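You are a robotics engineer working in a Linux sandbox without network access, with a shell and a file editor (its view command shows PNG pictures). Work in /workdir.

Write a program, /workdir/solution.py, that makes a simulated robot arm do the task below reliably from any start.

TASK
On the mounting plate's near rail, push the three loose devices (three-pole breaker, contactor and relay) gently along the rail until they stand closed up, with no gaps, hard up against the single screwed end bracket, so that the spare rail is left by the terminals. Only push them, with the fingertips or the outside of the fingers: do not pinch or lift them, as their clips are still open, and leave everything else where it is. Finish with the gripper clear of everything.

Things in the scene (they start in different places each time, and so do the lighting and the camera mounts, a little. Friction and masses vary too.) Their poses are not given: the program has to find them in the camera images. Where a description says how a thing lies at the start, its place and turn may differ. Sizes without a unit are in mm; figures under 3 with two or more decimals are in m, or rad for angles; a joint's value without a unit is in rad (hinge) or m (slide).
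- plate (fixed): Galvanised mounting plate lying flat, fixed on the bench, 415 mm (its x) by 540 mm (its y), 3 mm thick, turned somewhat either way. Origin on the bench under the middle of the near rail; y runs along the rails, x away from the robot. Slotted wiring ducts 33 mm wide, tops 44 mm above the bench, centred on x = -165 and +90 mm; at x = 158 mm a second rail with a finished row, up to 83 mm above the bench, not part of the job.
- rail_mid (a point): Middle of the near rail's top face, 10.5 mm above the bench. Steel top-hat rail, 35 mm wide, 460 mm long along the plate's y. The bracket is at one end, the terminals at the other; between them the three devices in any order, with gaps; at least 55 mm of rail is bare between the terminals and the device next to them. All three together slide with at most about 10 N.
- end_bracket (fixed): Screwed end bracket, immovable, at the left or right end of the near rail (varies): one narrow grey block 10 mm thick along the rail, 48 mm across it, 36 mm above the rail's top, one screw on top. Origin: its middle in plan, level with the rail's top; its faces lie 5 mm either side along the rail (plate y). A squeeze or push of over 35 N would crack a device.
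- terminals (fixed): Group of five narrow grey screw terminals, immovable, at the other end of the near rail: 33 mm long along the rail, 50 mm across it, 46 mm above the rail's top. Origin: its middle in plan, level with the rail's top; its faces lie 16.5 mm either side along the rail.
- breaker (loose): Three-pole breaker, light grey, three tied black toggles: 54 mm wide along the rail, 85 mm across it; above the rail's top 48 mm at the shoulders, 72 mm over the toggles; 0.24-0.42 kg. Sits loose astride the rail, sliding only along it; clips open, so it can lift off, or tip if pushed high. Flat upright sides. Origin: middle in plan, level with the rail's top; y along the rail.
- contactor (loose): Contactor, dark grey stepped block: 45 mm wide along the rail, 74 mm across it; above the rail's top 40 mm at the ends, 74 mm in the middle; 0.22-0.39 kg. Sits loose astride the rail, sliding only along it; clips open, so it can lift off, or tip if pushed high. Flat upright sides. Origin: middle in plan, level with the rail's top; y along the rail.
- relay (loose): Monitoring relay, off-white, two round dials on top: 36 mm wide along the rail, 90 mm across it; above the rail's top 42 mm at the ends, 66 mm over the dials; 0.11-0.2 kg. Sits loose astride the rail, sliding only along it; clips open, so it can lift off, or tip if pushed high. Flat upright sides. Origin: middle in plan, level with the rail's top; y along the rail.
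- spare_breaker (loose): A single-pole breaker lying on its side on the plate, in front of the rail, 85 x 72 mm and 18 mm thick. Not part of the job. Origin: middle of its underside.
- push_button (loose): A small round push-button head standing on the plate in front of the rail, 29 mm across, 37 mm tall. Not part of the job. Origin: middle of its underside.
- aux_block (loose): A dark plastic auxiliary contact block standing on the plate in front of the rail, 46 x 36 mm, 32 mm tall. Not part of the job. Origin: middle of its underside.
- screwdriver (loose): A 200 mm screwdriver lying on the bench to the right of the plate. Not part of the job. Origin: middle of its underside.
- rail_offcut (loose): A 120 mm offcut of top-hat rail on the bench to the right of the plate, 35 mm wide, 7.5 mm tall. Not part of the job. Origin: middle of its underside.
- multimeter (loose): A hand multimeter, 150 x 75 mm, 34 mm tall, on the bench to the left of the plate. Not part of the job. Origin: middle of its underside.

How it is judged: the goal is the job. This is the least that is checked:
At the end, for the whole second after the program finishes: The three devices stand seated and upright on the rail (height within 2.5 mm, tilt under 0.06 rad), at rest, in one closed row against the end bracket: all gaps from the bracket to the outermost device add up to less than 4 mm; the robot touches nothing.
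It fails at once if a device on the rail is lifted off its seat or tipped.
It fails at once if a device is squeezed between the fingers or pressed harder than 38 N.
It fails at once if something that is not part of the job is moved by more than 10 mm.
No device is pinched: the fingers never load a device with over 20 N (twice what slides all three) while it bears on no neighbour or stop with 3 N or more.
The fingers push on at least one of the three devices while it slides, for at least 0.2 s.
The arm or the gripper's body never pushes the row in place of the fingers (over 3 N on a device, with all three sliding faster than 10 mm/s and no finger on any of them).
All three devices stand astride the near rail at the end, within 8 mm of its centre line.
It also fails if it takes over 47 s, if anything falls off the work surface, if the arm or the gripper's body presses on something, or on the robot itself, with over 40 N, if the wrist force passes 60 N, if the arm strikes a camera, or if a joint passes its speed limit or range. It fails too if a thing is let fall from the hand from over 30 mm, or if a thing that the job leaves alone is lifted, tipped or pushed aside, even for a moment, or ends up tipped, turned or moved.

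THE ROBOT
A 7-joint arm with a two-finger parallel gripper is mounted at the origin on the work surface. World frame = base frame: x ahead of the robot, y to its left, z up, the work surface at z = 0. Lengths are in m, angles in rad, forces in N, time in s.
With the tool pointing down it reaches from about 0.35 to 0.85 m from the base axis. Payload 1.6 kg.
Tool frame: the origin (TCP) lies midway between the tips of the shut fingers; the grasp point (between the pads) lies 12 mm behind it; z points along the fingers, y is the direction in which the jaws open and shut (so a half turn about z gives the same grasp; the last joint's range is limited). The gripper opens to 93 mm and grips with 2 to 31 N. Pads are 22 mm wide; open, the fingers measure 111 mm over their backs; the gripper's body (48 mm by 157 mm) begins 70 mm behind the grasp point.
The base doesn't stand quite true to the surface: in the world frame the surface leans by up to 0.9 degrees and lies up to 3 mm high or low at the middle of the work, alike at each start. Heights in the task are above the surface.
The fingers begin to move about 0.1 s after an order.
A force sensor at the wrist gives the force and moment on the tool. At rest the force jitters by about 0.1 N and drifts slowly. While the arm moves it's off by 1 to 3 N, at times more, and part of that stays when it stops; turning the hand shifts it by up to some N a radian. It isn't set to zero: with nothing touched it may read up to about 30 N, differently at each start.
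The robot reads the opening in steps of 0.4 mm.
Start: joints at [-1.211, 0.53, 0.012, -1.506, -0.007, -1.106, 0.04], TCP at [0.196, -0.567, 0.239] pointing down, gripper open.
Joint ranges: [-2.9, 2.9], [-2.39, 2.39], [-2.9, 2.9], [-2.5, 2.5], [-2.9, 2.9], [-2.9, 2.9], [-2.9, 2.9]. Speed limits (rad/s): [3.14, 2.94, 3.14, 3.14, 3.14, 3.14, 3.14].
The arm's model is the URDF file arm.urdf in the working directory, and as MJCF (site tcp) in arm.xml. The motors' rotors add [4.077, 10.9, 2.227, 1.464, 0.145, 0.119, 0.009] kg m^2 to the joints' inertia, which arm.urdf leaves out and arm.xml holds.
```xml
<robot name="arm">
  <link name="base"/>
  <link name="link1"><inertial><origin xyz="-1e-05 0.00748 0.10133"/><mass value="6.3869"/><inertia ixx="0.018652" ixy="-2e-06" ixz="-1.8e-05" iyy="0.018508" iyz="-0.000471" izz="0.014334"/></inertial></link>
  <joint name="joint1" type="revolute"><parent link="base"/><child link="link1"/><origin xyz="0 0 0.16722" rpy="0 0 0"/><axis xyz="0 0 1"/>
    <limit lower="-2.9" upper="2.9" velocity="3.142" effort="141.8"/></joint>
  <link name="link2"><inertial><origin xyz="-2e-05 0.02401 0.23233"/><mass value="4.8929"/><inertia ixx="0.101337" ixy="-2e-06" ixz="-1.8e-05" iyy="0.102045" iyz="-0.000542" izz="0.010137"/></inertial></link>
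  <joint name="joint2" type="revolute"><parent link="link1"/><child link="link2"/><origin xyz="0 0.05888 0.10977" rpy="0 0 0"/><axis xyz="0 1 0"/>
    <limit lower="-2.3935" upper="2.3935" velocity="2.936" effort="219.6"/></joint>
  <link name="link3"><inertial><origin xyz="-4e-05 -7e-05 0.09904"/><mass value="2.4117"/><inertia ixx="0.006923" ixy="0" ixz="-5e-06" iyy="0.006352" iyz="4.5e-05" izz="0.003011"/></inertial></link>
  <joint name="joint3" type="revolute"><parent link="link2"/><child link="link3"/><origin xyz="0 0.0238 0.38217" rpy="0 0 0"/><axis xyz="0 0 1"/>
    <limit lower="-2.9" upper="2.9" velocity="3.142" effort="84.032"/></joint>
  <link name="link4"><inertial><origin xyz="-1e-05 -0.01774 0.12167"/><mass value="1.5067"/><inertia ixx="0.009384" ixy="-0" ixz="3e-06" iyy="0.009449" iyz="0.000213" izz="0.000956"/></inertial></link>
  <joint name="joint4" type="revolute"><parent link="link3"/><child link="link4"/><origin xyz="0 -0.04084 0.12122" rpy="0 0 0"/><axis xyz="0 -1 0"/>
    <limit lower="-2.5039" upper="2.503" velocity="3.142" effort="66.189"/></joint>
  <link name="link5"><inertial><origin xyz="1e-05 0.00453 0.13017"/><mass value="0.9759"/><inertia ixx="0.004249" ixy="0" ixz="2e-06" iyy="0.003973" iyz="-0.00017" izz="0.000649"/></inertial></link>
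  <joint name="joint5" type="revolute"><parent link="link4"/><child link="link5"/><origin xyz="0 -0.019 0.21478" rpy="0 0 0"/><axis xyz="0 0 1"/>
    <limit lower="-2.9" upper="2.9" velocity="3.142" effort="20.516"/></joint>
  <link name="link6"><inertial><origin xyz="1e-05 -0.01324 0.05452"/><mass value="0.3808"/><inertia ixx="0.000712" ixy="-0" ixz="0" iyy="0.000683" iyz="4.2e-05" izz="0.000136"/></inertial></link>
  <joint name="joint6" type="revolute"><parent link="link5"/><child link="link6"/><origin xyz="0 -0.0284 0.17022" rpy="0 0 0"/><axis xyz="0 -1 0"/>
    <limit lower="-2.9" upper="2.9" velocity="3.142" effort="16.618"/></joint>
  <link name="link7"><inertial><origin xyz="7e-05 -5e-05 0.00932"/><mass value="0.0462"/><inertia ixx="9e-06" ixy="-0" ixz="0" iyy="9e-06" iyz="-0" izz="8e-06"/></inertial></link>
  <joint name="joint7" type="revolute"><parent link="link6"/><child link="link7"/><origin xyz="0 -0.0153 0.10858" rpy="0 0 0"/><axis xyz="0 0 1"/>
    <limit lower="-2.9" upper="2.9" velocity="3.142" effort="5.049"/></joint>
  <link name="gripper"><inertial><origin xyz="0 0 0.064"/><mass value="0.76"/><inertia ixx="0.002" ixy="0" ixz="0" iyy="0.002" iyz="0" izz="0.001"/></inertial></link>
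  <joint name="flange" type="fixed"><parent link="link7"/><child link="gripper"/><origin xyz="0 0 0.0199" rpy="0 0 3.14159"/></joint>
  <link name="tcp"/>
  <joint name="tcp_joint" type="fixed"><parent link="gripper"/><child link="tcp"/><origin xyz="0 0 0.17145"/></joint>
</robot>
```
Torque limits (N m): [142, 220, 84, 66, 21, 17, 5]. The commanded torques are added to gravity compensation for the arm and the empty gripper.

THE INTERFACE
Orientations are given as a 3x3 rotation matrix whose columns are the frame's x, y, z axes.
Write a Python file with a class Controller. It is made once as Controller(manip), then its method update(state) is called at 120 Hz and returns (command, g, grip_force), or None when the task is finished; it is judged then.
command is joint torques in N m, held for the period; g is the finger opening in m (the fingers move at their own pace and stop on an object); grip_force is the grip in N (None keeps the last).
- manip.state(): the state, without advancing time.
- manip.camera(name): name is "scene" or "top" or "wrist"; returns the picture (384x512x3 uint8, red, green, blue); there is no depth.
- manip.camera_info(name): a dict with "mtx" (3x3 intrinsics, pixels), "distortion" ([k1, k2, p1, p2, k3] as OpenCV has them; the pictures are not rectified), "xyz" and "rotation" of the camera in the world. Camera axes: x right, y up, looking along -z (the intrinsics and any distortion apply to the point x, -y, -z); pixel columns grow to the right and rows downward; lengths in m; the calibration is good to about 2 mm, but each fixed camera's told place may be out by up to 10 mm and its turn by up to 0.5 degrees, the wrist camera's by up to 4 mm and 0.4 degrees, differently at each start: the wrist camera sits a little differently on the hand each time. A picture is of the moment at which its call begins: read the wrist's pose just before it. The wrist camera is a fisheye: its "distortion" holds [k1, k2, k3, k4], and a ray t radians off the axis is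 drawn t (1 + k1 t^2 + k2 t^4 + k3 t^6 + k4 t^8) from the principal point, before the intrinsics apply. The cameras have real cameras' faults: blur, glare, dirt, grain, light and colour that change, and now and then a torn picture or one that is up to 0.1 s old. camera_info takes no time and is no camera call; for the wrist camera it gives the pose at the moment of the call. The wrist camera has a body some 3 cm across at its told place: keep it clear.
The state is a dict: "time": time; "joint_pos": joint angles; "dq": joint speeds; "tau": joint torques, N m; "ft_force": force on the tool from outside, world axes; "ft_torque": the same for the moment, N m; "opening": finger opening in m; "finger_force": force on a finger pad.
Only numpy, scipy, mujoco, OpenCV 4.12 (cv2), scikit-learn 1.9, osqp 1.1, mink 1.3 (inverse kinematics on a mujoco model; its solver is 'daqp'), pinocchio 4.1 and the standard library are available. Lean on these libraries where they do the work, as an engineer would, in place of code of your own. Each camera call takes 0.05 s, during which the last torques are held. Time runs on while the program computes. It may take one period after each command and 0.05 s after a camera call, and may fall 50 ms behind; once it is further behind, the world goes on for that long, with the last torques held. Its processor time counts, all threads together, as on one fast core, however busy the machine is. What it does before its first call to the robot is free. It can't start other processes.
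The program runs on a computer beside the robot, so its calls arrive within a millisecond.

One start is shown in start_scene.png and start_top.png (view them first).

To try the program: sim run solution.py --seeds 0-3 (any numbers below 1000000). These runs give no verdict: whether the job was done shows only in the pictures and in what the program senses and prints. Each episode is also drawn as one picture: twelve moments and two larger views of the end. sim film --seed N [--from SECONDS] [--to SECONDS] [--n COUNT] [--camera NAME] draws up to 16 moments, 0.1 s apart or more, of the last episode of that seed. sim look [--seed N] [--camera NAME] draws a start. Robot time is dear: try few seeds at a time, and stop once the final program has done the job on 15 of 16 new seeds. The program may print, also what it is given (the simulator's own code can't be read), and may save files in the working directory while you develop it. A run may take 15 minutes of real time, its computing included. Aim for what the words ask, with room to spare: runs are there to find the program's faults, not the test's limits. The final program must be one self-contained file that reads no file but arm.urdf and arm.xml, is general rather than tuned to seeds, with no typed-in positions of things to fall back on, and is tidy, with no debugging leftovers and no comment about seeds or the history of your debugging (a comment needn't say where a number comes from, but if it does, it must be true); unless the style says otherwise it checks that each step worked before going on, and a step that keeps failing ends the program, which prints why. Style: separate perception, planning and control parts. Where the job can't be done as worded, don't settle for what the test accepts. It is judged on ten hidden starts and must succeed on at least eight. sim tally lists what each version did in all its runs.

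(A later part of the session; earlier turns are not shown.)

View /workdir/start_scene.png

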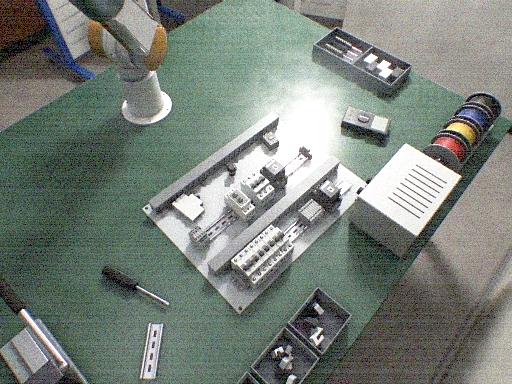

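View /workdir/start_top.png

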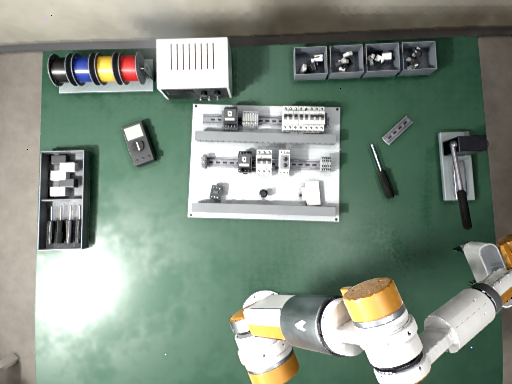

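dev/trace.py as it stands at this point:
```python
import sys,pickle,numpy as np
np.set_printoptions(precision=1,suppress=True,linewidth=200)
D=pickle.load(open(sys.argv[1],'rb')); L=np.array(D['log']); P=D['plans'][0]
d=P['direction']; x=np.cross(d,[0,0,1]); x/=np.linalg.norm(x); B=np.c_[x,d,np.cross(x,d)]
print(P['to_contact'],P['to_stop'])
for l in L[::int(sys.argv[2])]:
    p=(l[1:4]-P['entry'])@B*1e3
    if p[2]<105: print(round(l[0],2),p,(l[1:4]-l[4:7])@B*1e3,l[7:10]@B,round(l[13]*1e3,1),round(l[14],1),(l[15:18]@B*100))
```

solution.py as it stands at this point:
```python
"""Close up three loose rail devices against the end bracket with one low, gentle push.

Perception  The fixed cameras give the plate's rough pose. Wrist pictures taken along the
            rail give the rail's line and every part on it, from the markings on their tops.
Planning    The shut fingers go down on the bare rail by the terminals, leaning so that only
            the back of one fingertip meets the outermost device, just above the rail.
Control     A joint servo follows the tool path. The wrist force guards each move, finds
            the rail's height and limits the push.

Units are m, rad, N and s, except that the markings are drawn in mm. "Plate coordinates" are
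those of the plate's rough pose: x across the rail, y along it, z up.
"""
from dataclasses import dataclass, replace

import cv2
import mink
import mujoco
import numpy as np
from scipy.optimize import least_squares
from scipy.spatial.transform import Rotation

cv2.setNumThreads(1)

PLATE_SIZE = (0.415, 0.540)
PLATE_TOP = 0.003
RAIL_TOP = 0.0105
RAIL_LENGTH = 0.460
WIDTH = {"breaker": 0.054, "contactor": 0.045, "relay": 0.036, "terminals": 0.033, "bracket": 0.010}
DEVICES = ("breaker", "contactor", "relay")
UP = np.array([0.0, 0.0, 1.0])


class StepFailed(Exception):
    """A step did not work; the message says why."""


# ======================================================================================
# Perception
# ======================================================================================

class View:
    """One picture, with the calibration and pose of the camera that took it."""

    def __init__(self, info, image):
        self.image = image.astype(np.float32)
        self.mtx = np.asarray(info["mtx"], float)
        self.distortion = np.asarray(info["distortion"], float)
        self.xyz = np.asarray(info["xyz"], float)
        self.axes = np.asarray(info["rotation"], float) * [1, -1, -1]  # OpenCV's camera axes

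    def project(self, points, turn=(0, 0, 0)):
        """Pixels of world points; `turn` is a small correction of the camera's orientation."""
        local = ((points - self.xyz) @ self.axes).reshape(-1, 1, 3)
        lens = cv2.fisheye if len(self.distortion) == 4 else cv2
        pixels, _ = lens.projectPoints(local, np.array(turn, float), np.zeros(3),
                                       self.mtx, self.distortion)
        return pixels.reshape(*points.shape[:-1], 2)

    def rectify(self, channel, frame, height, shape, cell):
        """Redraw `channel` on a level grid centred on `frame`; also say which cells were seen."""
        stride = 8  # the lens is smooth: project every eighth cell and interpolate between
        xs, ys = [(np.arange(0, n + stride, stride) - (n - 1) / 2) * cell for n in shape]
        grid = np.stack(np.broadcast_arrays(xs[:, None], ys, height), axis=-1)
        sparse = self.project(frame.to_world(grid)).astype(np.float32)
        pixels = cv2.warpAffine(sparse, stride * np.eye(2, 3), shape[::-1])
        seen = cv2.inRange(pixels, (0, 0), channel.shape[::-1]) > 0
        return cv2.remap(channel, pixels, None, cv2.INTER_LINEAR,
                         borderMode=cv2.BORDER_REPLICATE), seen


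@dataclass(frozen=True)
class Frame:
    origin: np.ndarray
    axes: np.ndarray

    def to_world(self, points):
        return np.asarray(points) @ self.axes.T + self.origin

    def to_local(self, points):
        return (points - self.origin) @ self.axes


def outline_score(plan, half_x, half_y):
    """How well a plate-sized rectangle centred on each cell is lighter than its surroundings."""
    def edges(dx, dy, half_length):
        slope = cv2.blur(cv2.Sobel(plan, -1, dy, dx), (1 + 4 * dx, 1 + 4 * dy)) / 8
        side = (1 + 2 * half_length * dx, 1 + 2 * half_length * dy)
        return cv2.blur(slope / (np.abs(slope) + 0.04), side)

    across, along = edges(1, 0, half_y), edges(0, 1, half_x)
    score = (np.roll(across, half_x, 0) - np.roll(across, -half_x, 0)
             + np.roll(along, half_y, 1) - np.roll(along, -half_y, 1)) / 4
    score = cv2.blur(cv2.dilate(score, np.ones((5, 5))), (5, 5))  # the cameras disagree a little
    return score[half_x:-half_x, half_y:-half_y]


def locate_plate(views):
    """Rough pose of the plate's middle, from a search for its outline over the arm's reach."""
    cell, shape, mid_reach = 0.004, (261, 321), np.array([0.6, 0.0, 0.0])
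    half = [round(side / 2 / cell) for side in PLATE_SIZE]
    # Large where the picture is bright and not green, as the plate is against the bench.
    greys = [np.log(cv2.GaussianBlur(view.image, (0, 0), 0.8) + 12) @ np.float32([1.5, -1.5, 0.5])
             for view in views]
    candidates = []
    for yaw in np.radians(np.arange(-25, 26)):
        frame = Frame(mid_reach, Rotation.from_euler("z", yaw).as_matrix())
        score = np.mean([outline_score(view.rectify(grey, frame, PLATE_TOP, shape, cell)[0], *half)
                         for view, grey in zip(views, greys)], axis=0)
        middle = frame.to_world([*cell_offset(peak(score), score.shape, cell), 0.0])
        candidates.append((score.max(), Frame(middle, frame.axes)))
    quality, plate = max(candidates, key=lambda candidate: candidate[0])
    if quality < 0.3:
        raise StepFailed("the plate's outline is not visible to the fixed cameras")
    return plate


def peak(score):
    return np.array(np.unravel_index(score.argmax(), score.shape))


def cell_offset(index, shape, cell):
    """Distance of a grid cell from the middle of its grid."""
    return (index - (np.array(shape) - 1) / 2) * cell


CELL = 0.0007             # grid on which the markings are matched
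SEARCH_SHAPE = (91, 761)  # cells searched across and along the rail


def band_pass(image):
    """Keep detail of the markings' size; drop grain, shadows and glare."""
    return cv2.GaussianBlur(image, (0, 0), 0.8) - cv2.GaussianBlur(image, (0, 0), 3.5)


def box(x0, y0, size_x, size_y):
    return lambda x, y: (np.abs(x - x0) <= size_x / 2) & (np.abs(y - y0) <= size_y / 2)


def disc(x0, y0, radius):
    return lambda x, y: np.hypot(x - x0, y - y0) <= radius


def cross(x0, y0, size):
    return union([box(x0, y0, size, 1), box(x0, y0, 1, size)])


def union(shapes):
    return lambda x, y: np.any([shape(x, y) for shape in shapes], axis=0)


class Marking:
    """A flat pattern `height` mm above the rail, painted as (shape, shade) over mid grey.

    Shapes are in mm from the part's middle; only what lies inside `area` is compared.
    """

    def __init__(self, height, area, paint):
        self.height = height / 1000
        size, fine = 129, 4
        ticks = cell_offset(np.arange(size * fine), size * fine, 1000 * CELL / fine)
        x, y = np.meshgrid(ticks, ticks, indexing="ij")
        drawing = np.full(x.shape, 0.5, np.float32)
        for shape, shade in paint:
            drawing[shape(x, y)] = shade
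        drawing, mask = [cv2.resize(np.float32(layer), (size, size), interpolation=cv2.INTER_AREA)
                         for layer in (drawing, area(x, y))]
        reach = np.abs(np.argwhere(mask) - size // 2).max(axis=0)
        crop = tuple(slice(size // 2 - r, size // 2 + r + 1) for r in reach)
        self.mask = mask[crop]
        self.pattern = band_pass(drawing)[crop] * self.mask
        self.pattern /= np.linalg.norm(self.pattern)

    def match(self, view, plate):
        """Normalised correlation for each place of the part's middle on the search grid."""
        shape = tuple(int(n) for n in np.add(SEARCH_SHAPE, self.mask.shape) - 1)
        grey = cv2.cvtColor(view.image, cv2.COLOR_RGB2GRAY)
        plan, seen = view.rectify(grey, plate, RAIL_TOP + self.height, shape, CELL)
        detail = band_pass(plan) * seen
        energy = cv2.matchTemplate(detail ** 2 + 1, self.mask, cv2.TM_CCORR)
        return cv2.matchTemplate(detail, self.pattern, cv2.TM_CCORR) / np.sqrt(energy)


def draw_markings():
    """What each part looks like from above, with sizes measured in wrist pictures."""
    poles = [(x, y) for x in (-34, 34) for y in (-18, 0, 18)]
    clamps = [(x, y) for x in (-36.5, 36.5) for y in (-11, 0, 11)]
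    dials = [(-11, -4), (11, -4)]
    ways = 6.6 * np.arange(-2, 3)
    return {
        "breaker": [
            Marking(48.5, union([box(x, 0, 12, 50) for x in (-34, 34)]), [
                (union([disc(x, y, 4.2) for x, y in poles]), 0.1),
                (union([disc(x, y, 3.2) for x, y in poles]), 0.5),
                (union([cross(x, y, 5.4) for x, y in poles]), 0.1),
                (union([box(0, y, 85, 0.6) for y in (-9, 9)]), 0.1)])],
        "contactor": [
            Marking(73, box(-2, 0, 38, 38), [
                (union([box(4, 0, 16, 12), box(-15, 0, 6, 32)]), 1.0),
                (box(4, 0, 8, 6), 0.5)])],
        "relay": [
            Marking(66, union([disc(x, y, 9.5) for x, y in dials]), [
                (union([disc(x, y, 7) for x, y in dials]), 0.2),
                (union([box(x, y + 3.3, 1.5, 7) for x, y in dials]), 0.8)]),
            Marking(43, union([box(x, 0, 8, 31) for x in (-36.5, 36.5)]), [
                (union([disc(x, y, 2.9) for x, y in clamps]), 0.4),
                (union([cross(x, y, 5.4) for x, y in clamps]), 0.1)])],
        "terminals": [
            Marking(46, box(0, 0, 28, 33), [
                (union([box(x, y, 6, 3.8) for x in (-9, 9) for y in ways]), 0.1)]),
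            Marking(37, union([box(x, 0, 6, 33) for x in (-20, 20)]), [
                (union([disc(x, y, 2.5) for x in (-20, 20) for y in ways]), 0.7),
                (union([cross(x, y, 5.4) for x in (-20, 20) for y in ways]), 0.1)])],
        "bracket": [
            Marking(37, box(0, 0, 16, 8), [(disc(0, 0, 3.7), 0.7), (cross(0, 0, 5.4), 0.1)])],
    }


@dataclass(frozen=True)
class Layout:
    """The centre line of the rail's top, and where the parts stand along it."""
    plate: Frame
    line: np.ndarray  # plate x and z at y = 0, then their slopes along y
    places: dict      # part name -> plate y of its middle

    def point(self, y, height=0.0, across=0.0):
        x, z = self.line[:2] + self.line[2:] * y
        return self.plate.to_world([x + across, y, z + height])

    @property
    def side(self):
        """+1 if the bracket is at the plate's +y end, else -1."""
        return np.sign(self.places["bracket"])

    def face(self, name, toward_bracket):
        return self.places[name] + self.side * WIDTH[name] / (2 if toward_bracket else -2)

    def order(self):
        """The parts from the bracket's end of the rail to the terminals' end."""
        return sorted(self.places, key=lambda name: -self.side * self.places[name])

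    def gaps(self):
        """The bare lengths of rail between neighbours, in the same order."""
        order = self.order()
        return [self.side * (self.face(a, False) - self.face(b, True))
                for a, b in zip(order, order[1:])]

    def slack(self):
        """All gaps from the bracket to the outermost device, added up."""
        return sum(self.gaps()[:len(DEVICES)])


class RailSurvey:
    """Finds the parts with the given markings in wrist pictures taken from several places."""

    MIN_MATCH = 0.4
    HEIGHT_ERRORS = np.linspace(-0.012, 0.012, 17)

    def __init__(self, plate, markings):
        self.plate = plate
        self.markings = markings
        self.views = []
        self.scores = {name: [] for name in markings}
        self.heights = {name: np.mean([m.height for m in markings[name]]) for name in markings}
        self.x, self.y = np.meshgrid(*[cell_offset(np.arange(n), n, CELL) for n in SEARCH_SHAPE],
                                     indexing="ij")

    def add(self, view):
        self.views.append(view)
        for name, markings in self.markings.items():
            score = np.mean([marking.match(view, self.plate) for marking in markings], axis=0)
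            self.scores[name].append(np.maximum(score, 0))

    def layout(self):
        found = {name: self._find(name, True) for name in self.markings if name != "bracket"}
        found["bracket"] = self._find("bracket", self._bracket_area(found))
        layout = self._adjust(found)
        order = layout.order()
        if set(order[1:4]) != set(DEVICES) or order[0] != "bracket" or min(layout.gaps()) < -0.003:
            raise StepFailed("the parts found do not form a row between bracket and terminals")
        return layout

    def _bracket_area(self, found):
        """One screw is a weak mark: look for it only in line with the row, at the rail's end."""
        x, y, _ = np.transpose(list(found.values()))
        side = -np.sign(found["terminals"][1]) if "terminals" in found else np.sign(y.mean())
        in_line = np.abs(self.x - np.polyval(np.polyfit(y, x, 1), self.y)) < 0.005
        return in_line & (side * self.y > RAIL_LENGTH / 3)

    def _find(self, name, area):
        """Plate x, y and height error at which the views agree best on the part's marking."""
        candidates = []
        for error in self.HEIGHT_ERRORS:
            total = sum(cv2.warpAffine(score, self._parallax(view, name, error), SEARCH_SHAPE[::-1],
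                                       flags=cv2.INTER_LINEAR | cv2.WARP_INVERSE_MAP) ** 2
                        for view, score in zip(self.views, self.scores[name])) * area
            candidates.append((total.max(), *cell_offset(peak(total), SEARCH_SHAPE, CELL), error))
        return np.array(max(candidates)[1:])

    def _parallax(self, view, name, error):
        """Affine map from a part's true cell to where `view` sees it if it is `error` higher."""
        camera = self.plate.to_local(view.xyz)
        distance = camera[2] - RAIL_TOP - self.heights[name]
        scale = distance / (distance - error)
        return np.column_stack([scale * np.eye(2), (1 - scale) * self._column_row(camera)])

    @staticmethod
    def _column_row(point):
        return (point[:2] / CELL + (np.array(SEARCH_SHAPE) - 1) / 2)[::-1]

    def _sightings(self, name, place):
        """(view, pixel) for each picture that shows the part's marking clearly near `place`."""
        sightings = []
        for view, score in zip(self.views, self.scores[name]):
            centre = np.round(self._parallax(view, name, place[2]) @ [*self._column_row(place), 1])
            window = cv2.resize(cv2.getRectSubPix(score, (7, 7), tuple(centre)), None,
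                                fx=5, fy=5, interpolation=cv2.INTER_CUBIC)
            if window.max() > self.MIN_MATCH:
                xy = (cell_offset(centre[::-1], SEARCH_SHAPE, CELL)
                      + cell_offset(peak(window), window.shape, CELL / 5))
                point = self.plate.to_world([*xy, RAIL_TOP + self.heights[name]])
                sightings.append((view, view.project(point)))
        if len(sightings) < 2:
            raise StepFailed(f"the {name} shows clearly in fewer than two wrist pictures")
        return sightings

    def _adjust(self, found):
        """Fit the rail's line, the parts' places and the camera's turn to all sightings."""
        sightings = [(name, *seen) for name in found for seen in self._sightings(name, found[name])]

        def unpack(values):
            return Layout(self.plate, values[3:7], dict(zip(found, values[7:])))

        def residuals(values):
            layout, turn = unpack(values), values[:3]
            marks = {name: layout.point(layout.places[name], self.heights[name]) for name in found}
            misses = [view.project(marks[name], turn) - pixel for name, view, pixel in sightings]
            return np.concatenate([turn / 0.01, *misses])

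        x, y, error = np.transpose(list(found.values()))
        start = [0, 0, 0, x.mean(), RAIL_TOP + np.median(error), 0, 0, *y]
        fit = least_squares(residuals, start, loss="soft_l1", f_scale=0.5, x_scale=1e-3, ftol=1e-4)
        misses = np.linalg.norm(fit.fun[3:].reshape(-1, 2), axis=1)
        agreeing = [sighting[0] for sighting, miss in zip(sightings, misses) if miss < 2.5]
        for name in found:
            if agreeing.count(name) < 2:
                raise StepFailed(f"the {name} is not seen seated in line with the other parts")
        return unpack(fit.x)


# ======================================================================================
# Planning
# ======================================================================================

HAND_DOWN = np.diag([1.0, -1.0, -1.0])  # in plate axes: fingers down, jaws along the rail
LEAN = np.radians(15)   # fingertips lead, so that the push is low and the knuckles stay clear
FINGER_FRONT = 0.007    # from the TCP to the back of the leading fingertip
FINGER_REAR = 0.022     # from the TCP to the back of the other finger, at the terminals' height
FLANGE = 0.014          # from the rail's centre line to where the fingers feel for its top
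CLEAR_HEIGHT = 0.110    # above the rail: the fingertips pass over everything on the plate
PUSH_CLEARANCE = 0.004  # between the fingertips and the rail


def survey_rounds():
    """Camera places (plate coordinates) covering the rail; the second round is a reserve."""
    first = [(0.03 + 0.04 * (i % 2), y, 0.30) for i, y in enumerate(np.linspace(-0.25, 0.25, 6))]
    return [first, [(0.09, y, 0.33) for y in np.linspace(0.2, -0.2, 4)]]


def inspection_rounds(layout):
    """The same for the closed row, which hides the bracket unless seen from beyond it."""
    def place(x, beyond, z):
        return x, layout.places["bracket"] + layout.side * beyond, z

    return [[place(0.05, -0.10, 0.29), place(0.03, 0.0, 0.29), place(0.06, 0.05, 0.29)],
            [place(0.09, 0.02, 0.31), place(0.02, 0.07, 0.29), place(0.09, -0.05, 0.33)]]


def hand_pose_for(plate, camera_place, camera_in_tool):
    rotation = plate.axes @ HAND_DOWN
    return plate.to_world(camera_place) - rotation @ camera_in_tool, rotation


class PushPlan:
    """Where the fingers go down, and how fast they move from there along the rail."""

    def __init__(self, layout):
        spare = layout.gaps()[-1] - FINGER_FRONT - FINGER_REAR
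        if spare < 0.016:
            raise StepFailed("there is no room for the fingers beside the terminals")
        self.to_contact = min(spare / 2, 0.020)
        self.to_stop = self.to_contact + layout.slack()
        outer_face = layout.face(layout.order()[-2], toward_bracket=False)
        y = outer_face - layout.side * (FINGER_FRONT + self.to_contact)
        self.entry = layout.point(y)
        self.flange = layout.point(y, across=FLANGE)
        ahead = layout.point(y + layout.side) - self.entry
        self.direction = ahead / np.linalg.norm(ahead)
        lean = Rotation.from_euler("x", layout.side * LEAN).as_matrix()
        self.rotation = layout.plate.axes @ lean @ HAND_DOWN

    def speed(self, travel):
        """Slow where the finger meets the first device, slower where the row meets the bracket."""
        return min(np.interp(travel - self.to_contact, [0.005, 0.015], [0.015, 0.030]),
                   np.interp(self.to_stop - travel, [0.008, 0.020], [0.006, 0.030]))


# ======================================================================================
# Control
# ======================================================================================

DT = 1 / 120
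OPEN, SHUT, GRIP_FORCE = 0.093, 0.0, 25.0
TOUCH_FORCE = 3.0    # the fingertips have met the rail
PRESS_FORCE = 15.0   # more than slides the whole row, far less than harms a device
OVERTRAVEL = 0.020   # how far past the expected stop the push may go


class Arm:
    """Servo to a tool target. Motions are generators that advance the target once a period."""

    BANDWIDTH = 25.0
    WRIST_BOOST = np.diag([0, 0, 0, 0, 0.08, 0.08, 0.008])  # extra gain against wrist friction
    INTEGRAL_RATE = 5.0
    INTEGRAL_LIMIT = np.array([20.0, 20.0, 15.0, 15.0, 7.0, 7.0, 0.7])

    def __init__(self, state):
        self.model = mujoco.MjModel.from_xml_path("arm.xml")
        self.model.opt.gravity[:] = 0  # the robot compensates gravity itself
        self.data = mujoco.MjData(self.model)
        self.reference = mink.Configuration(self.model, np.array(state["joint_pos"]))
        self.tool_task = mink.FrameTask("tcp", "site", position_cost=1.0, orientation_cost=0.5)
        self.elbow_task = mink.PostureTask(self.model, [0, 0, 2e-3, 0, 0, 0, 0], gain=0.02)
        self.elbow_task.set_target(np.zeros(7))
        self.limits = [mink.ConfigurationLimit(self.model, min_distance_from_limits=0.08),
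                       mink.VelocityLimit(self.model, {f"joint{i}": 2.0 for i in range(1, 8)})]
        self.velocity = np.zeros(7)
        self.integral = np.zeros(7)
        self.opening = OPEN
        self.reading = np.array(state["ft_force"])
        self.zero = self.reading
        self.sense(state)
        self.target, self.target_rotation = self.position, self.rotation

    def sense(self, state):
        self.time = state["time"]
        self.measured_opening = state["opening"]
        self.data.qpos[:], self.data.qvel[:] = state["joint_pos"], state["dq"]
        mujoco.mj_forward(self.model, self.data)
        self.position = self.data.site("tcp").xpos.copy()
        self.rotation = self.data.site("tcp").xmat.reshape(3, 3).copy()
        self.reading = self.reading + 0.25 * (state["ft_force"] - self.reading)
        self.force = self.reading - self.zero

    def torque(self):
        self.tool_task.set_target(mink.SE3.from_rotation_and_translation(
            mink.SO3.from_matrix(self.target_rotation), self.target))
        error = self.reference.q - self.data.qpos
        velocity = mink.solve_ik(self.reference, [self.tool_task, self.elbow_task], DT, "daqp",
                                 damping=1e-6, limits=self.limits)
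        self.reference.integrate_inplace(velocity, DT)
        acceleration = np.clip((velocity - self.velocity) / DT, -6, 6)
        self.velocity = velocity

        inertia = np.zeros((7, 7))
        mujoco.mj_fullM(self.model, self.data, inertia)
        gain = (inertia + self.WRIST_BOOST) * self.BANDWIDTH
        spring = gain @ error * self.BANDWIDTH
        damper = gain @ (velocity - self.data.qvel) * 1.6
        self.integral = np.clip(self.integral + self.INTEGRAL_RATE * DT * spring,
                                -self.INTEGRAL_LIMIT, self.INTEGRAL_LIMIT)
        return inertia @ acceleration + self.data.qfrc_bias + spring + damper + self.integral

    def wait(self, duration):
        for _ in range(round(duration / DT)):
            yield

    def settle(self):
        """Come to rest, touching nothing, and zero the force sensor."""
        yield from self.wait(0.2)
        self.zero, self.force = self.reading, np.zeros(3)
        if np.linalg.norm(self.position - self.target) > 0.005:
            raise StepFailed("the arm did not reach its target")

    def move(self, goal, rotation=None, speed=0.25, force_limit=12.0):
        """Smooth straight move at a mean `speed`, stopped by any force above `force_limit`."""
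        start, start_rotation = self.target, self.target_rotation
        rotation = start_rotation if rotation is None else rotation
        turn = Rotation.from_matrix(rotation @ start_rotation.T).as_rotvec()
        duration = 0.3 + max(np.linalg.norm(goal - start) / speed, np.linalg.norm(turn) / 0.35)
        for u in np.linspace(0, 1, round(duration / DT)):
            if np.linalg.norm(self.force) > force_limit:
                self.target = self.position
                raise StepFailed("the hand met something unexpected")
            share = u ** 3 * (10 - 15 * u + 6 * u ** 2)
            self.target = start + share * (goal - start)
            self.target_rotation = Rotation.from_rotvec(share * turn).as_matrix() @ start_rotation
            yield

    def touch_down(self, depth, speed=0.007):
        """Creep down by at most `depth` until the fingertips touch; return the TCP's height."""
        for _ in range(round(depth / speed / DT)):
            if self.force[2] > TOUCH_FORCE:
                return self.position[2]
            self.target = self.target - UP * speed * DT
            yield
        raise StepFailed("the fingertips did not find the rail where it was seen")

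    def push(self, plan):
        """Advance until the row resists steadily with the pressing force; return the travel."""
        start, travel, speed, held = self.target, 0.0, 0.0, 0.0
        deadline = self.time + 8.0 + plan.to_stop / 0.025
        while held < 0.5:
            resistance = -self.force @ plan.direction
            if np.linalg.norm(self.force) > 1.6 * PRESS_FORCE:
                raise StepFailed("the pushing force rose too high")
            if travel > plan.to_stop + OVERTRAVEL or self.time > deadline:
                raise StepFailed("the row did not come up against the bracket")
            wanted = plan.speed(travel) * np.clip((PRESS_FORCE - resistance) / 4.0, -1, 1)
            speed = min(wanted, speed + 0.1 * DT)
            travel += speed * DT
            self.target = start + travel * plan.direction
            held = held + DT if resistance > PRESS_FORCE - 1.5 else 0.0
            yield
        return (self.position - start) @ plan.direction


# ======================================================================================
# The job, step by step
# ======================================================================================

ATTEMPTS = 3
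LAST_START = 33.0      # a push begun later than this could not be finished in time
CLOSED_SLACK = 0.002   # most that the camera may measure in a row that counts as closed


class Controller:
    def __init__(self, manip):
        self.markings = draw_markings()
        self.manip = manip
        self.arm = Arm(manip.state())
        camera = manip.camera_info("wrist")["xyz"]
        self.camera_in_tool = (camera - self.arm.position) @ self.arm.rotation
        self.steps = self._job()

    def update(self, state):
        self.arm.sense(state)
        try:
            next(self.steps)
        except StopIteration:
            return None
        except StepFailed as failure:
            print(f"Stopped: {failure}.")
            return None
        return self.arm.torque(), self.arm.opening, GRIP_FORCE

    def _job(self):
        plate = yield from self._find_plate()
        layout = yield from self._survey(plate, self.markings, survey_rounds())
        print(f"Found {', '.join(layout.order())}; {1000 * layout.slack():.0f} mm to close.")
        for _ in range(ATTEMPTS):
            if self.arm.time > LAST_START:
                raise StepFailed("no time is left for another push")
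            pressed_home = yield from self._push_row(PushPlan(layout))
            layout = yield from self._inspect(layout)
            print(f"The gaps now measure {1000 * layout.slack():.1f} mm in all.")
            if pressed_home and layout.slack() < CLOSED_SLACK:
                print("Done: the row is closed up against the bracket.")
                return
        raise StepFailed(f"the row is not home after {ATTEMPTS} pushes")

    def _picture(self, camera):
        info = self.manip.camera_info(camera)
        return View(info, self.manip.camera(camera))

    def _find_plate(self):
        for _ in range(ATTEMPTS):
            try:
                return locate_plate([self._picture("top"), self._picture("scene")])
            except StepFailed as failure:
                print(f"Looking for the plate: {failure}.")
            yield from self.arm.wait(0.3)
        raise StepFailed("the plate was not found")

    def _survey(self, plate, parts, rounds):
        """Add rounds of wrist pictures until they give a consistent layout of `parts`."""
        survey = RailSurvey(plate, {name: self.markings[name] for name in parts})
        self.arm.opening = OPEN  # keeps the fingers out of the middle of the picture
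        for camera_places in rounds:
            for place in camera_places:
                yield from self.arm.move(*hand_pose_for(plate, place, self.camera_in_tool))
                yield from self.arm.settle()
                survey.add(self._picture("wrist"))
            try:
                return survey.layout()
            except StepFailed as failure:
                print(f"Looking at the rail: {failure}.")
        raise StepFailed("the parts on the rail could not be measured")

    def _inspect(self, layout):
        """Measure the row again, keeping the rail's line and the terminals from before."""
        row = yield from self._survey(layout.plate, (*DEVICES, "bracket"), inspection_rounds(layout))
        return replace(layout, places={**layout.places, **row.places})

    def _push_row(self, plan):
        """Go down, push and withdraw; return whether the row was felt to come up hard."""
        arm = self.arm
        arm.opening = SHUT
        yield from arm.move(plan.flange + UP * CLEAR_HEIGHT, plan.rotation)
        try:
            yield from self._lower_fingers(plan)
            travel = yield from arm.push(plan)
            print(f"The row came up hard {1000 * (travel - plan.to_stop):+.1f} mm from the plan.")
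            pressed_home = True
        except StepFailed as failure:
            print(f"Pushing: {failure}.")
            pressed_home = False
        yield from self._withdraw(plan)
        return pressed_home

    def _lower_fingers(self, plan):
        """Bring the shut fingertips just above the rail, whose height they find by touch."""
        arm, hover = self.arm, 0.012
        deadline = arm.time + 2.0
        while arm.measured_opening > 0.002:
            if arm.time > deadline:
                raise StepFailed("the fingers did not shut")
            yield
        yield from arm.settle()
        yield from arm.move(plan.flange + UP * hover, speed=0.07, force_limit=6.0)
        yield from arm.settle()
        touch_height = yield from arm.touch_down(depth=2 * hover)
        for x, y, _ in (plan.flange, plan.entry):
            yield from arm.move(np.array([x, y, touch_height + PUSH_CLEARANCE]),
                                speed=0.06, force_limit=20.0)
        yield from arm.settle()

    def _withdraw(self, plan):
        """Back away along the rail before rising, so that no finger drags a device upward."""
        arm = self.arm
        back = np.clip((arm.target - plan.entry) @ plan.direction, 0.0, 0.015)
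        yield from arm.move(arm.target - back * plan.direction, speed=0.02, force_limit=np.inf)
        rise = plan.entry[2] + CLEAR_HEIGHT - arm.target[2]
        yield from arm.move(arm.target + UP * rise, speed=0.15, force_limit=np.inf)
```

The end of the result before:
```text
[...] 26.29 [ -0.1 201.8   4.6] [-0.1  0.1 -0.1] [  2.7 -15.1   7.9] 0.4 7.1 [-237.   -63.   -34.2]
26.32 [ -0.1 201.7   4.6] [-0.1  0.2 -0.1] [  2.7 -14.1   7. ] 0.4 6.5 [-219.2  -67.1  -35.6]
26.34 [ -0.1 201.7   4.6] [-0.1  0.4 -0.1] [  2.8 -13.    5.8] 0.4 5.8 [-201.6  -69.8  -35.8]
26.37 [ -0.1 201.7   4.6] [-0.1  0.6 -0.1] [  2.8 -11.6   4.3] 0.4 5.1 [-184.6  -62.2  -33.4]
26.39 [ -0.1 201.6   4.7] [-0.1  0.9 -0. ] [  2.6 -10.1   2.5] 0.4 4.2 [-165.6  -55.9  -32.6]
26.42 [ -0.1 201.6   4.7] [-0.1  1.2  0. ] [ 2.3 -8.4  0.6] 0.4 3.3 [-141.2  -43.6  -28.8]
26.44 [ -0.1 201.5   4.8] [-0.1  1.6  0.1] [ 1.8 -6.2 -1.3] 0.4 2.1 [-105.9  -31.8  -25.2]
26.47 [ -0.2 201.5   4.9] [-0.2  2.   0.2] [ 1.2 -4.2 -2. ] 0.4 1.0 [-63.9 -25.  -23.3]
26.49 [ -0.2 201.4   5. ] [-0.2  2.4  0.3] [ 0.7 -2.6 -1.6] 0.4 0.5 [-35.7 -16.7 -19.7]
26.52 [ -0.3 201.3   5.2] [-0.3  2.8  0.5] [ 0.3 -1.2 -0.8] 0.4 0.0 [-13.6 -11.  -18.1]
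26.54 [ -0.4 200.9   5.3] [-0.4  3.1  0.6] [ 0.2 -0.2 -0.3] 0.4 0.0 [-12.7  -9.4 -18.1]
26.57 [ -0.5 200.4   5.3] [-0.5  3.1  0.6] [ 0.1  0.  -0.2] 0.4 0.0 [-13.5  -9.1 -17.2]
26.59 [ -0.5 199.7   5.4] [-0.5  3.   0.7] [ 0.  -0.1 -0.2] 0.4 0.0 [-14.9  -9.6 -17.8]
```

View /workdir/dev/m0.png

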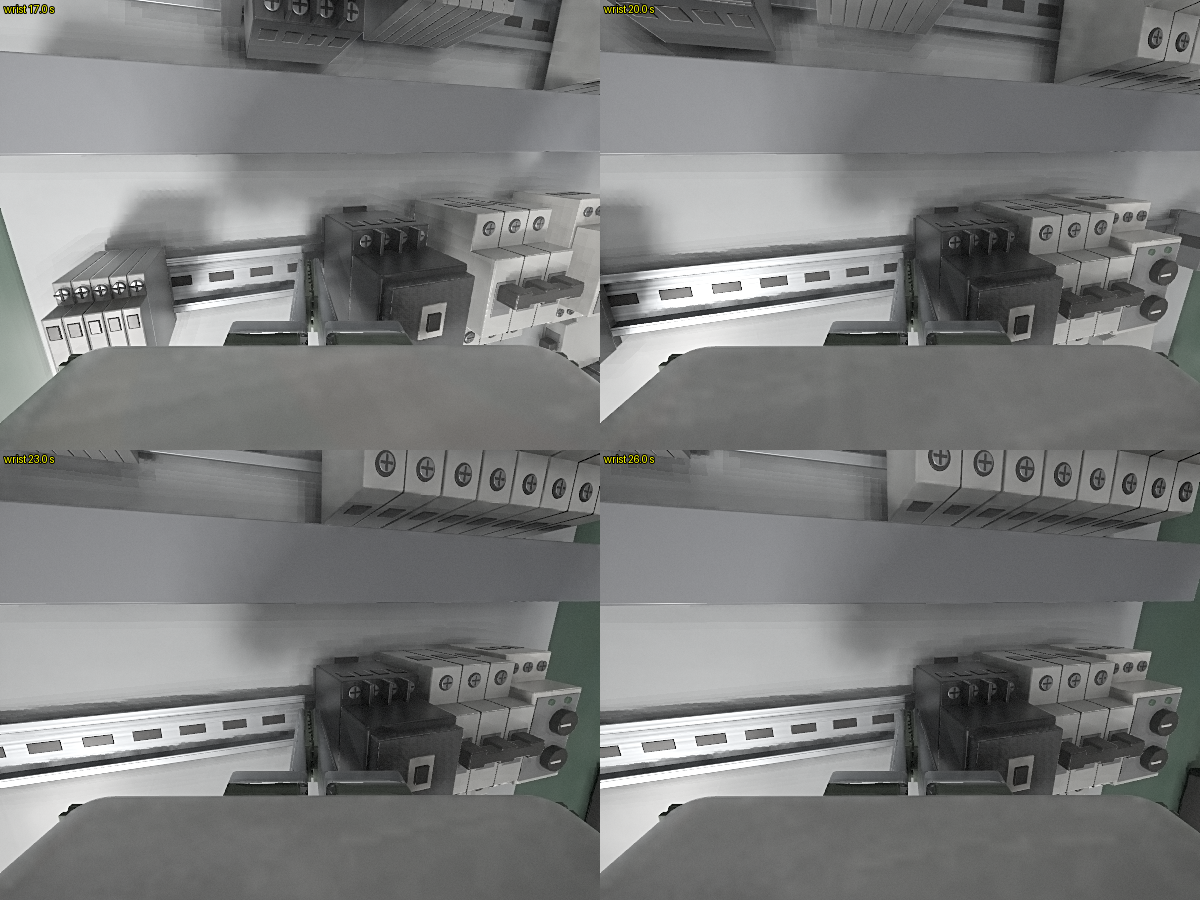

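```bash
cd /workdir; python - <<'E'
s=open('solution.py').read()
def rep(a,b):
    global s
    assert s.count(a)==1,a
    s=s.replace(a,b)
def between(a,b,new):
    global s
    i=s.index(a); j=s.index(b,i); s=s[:i]+new+s[j:]
between("TOUCH_FORCE = 3.0","\n\nclass Arm",'''TOUCH_FORCE = 2.5    # the fingertips have met the rail
SLIDE_FORCE = 10.0   # the most that the row should need to slide
PRESS_MARGIN = 6.0   # this much above its sliding force, the row has come up hard
''')
between("    def push(self, plan):","\n\n# =====",'''    def push(self, plan):
        """Advance until the row comes up hard at the planned stop; return the force it then bore."""
        start, travel, speed, held = self.target, 0.0, 0.0, 0.0
        deadline = self.time + plan.push_time + 2.0
        sliding = SLIDE_FORCE
        while held < 0.1:
            if np.linalg.norm(self.force) > 1.5 * (SLIDE_FORCE + PRESS_MARGIN):
                raise StepFailed("the pushing force rose too high")
            if travel > plan.to_stop + STOP_TOLERANCE or self.time > deadline:
                raise StepFailed("the row did not come up against the bracket")
            resistance = -self.force @ plan.direction
            at_stop = travel > plan.to_stop - STOP_TOLERANCE
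            if travel > plan.to_contact and not at_stop:
                sliding += 0.02 * (min(resistance, SLIDE_FORCE) - sliding)
            shortfall = (sliding if at_stop else SLIDE_FORCE) + PRESS_MARGIN - resistance
            wanted = plan.speed(travel) * np.clip((shortfall + 0.5) / PRESS_MARGIN, -1, 1)
            speed = min(wanted, speed + 0.1 * DT)
            travel += speed * DT
            self.target = start + travel * plan.direction
            held = held + DT if shortfall < 0 else 0.0
            yield
        if not at_stop:
            raise StepFailed("the row jammed short of the bracket")
        return resistance
''')
rep("PUSH_CLEARANCE = 0.004  # between the fingertips and the rail\n","PUSH_CLEARANCE = 0.004  # between the fingertips and the rail\nSTOP_TOLERANCE = 0.014  # how far from its planned place the row may come up hard\n")
rep("        outer_face =","        self.push_time = 5.0 + self.to_stop / 0.030\n        outer_face =")
between("ATTEMPTS = 3","CLOSED_SLACK",'''ATTEMPTS = 3
DEADLINE = 44.5        # nothing is begun that would run on much past this time
HANDLING_TIME = 9.0    # to bring the fingers down before a push and up after it
''')
between("        for _ in range(ATTEMPTS):\n            if self.arm.time > LAST","        raise StepFailed(f\"the row is not home",'''        for _ in range(ATTEMPTS):
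            pressed_home = yield from self._push_row(PushPlan(layout))
            if not pressed_home:
                layout = yield from self._survey(plate, self.markings, survey_rounds())
                continue
            layout = yield from self._inspect(layout)
            print(f"The gaps now measure {1000 * layout.slack():.1f} mm in all.")
            if layout.slack() < CLOSED_SLACK:
                print("Done: the row is closed up against the bracket.")
                return
''')
rep('''            for place in camera_places:
''','''            for place in camera_places:
                if self.arm.time > DEADLINE:
                    raise StepFailed("no time is left to look at the rail")
''')
rep('''        arm.opening = SHUT
''','''        if arm.time + HANDLING_TIME + plan.push_time > DEADLINE:
            raise StepFailed("no time is left for a push")
        arm.opening = SHUT
''')
between("            travel = yield from arm.push(plan)","            pressed_home = True",'''            force = yield from arm.push(plan)
            print(f"The row came up hard, pressed with {force:.0f} N.")
''')
rep("force_limit=12.0","force_limit=20.0")
rep("speed=0.07, force_limit=6.0","speed=0.06, force_limit=7.0")
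rep("""PUSH_CLEARANCE]),
                                speed=0.06, force_limit=20.0)""","PUSH_CLEARANCE]), speed=0.06)")
between('''        """Back away along''',"        rise =",'''        """Ease off and back away before rising, so that no finger drags a device upward."""
        arm = self.arm
        for distance, speed in ((0.003, 0.004), (0.010, 0.05)):
            back = np.clip((arm.target - plan.entry) @ plan.direction, 0.0, distance)
            yield from arm.move(arm.target - back * plan.direction, speed=speed, force_limit=np.inf)
''')
open('solution.py','w').write(s)
E
rm data/r_*; cat solution.py dev/logger.py > dev/logged.py; sim run dev/logged.py --seeds 0,9,30; ls data;  python dev/trace.py data/r_55* 6 | tail -60
```

```text
seed 0: ran (33.33 s, 0.42 s of it while the program computed)
  peaks (forces smoothed over 0.04 s; joint_speed as a share of its limit): {'wrist_N': 9.52, 'joint_speed': 0.35}
  printed:
      t 8.7 [-5.8 11.2  1.5 -8.4] [132.4  17.8  35.7  87.8]
    Found bracket, breaker, contactor, relay, terminals; 186 mm to close.
    The row came up hard, pressed with 8 N.
      t 31.9 [-5.1 11.4  0.8 -9.2] [ 0.  -0.2  0.2]
    The gaps now measure 0.0 mm in all.
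    Done: the row is closed up against the bracket.
      saved 550_-27
seed 9: ran (32.77 s, 0.41 s of it while the program computed)
  peaks (forces smoothed over 0.04 s; joint_speed as a share of its limit): {'wrist_N': 11.99, 'joint_speed': 0.36}
  printed:
      t 9.6 [-9.3 12.2 -6.  -4.8] [131.8  31.7  34.7  74.9]
    Found bracket, relay, contactor, breaker, terminals; 198 mm to close.
    The row came up hard, pressed with 8 N.
      t 31.4 [-9.6 11.8 -5.3 -3.1] [ 0.   0.3 -0.1]
    The gaps now measure 0.3 mm in all.
    Done: the row is closed up against the bracket.
      saved 494_49
seed 30: ran (31.64 s, 0.42 s of it while the program computed)
  peaks (forces smoothed over 0.04 s; joint_speed as a share of its limit): {'wrist_N': 12.71, 'joint_speed': 0.42}
  printed:
      t 9.4 [-6.  10.4 -2.4 -4.5] [113.2  30.1  34.4  96. ]
    Found bracket, contactor, relay, breaker, terminals; 178 mm to close.
    The row came up hard, pressed with 8 N.
      t 30.2 [-5.9 10.9 -2.9  1. ] [ 0.1  0.2 -0.1]
    The gaps now measure 0.2 mm in all.
    Done: the row is closed up against the bracket.
      saved 431_22
seed 0 drawn, picture: /workdir/pics/film_8_0.png
seed 9 drawn, picture: /workdir/pics/film_8_9.png
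seed 30 drawn, picture: /workdir/pics/film_8_30.png
3 run
d_535_10.pkl
d_552_-25.pkl
r_431_22.pkl
r_494_49.pkl
r_550_-27.pkl
25.76 [  0.  209.    4.4] [ 0. -0. -0.] [-0.4 -1.7  1.5] 0.4 0.8 [-34.2  -0.9  -1. ]
25.81 [  0.  209.3   4.4] [ 0. -0. -0.] [-0.3 -1.7  1.4] 0.4 0.7 [-33.8  -1.6  -0.9]
25.86 [  0.  209.6   4.4] [ 0. -0. -0.] [-0.3 -1.8  1.3] 0.4 0.8 [-36.2   0.3   0.2]
25.91 [ -0.  209.9   4.4] [-0. -0.  0.] [-0.3 -1.9  1.2] 0.4 1.3 [-50.6  -2.1  -0.7]
25.96 [  0.1 210.    4.4] [ 0.1 -0.2 -0. ] [-0.5 -4.   1.6] 0.4 2.3 [-86.3   4.6   0.5]
26.01 [  0.1 210.    4.4] [ 0.1 -0.3 -0. ] [-0.7 -5.2  2.1] 0.4 2.8 [-100.3    7.4    1.9]
26.06 [  0.1 210.    4.4] [ 0.1 -0.5 -0. ] [-0.7 -5.7  2.5] 0.4 2.8 [-101.     7.     1.6]
26.11 [  0.1 210.    4.4] [ 0.1 -0.6 -0. ] [-0.6 -6.2  3.1] 0.4 3.1 [-108.1    6.     2.2]
26.16 [  0.1 210.    4.4] [ 0.1 -0.6 -0. ] [-0.9 -6.7  3.1] 0.4 3.4 [-117.9   13.1    3.9]
26.21 [  0.1 210.1   4.4] [ 0.1 -0.7 -0. ] [-0.9 -7.2  3.3] 0.4 3.6 [-124.9    8.4    2.6]
26.26 [  0.1 210.1   4.4] [ 0.1 -0.7 -0. ] [-0.8 -7.6  3.5] 0.4 3.7 [-129.6    9.6    1.9]
26.31 [  0.1 210.1   4.4] [ 0.1 -0.7 -0. ] [-0.8 -8.   3.6] 0.4 4.0 [-136.6    8.     2.7]
26.36 [  0.1 210.1   4.4] [ 0.1 -0.7 -0. ] [-1.  -8.4  3.8] 0.4 4.1 [-139.7   13.9    4.5]
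26.41 [  0.1 210.1   4.4] [ 0.1 -0.7 -0. ] [-1.1 -8.5  3.9] 0.4 4.1 [-141.2   12.7    3.6]
26.46 [  0.1 210.1   4.4] [ 0.1 -0.7 -0.1] [-1.1 -8.6  4.1] 0.4 4.2 [-143.7   12.     3. ]
26.51 [  0.1 210.1   4.4] [ 0.1 -0.6 -0. ] [-1.1 -8.7  4.1] 0.4 4.2 [-145.4   15.4    5.3]
26.56 [  0.1 210.1   4.4] [ 0.1 -0.5 -0.1] [-1.1 -8.6  4.2] 0.4 4.2 [-143.    13.1    4.1]
26.61 [  0.1 210.1   4.4] [ 0.1 -0.4 -0.1] [-1.1 -8.8  4.4] 0.4 4.2 [-142.4   13.6    4.9]
26.66 [  0.1 210.1   4.4] [ 0.1 -0.3 -0.1] [-1.1 -8.8  4.4] 0.4 4.2 [-142.4   13.8    4.7]
26.71 [  0.1 210.1   4.4] [ 0.1 -0.1 -0.1] [-1.2 -8.2  4.2] 0.4 3.7 [-122.5   16.5    4. ]
26.76 [  0.1 210.    4.4] [ 0.1  0.1 -0.1] [-1.3 -7.1  4. ] 0.4 3.3 [-110.7   18.3    6. ]
26.81 [  0.1 210.    4.4] [ 0.1  0.3 -0. ] [-1.4 -6.5  3.6] 0.4 2.8 [-97.9  17.6   5.9]
26.86 [  0.1 210.    4.4] [ 0.1  0.6 -0. ] [-1.5 -5.8  3.1] 0.4 2.5 [-87.3  16.5   4.5]
26.91 [  0.1 210.    4.4] [ 0.1  0.8 -0. ] [-1.3 -4.8  2.4] 0.4 2.0 [-73.4  15.2   5.6]
26.96 [  0.1 209.9   4.4] [ 0.1  1.1 -0. ] [-1.1 -3.7  1.7] 0.4 1.4 [-57.   12.2   4.5]
27.01 [  0.1 209.9   4.4] [0.1 1.3 0. ] [-1.1 -2.7  1.1] 0.4 0.9 [-43.4  12.1   3.5]
27.06 [  0.2 209.8   4.5] [0.2 1.5 0. ] [-0.8 -1.5  0.4] 0.4 0.4 [-26.8   5.6   2. ]
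27.11 [  0.3 209.8   4.5] [0.3 1.6 0.1] [-0.3 -0.5 -0. ] 0.4 0.0 [-12.6  -1.6   0.2]
27.16 [  0.3 209.6   4.6] [0.3 1.5 0.2] [-0.2 -0.3 -0. ] 0.4 0.0 [-13.8  -0.5  -0. ]
27.21 [  0.3 209.4   4.6] [0.3 1.4 0.1] [-0.3 -0.3  0.1] 0.4 0.0 [-13.7  -1.2  -0.2]
27.26 [  0.2 209.2   4.6] [0.2 1.4 0.1] [-0.2 -0.1 -0.1] 0.4 0.0 [-12.8  -1.6  -0.3]
27.31 [  0.1 209.1   4.5] [0.1 1.3 0.1] [-0.1 -0.1 -0.2] 0.4 0.0 [-13.7  -1.8  -0.6]
27.36 [ -0.  208.9   4.5] [-0.   1.2  0.1] [-0.2  0.  -0.1] 0.4 0.0 [-13.1  -0.9  -1.9]
27.41 [ -0.  208.7   4.5] [-0.   0.9  0.1] [-0.2 -0.1 -0.1] 0.4 0.0 [-13.4  -2.   -0.9]
27.46 [ -0.  208.4   4.5] [-0.   0.7  0.1] [-0.2 -0.1  0.1] 0.4 0.0 [-12.5  -1.3  -0. ]
27.51 [ -0.  207.9   4.5] [-0.   0.6  0. ] [-0.1  0.3  0.3] 0.4 0.0 [-11.7  -1.4  -0.9]
27.56 [  0.  206.8   4.4] [0.  0.5 0. ] [-0.2  0.3  0.1] 0.4 0.0 [-10.7  -0.3  -0.3]
27.61 [  0.1 205.2   4.4] [ 0.1  0.4 -0. ] [-0.3  0.3  0.2] 0.4 0.0 [-13.1  -0.6  -0.5]
27.66 [  0.2 203.3   4.4] [ 0.2  0.4 -0. ] [-0.4  0.1  0.2] 0.4 0.0 [-13.4  -1.5  -0.2]
27.71 [  0.2 201.4   4.5] [0.2 0.3 0. ] [-0.4 -0.1 -0.1] 0.4 0.0 [-13.4  -0.4   0.1]
27.76 [  0.2 199.7   4.4] [ 0.2  0.3 -0. ] [-0.4 -0.2  0.1] 0.4 0.0 [-15.2  -1.9  -0.7]
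27.81 [  0.1 198.5   4.4] [ 0.1  0.2 -0. ] [-0.3 -0.1  0.2] 0.4 0.0 [-14.   -1.2  -0.1]
27.86 [  0.1 197.9   4.4] [ 0.1  0.1 -0. ] [-0.5 -0.2  0.1] 0.4 0.0 [-13.8  -0.    0.6]
27.91 [  0.1 197.8   4.4] [0.1 0.  0. ] [-0.3 -0.2  0.1] 0.4 0.0 [-13.2  -1.1   0. ]
27.96 [  0.  197.8   4.5] [ 0.  0. -0.] [-0.4 -0.1  0. ] 0.4 0.0 [-12.5  -1.4  -1. ]
28.01 [ -0.  197.7   4.9] [-0.  -0.  -0.2] [-0.4 -0.  -0.2] 0.4 0.0 [-12.1  -1.    0.5]
28.06 [ -0.1 197.6   6.4] [-0.1 -0.2 -0.4] [-0.1  0.  -0.1] 0.4 0.0 [-13.   -0.9  -0.4]
28.11 [ -0.2 197.3   9.2] [-0.2 -0.4 -0.6] [ 0.  -0.1 -0.3] 0.4 0.0 [-12.6  -2.4  -0.9]
28.16 [ -0.5 197.2  13.4] [-0.5 -0.4 -1. ] [ 0.1  0.2 -0.9] 0.4 0.0 [-13.7  -1.5  -0.1]
28.21 [ -0.5 197.2  19.2] [-0.5 -0.4 -1.2] [-0.5  0.1 -0.6] 0.4 0.0 [-12.7  -0.    0.3]
28.26 [ -0.5 197.3  26.4] [-0.5 -0.3 -1.4] [-0.9 -0.2 -0.8] 0.4 0.0 [-14.   -1.   -0.4]
28.31 [ -0.3 197.3  34.7] [-0.3 -0.2 -1.6] [-0.9  0.  -0.4] 0.4 0.0 [-13.3  -1.3  -0.1]
28.36 [ -0.3 197.3  44. ] [-0.3 -0.1 -1.8] [-0.8  0.3 -0.1] 0.4 0.0 [-12.3  -0.5   0.2]
28.41 [ -0.1 197.3  53.7] [-0.1 -0.  -1.8] [-0.5 -0.3  0.3] 0.4 0.0 [-13.9   0.4   0. ]
28.46 [ -0.1 197.2  63.7] [-0.1  0.  -1.8] [-1.2 -0.8  0.1] 0.4 0.0 [-13.5  -1.2   0. ]
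28.51 [ -0.  197.2  73.4] [-0.   0.  -1.7] [-1.  -0.9 -0.1] 0.4 0.0 [-12.   -1.7  -0.2]
28.56 [ -0.  197.1  82.5] [-0.  -0.  -1.6] [-0.7 -0.8 -0.1] 0.4 0.0 [-12.3  -1.7  -1. ]
28.61 [ -0.  197.   90.7] [-0.  -0.1 -1.4] [-0.1 -0.5 -0.4] 0.4 0.0 [-13.8  -1.4  -0.4]
28.66 [ -0.  196.9  97.7] [-0.  -0.  -1.2] [-0.1 -0.2  0.4] 0.4 0.0 [-10.1  -1.   -0.5]
28.71 [ -0.  196.8 103.2] [-0.  -0.1 -0.9] [-0.2 -0.   0.6] 0.4 0.0 [-10.9  -1.3  -0.5]
```

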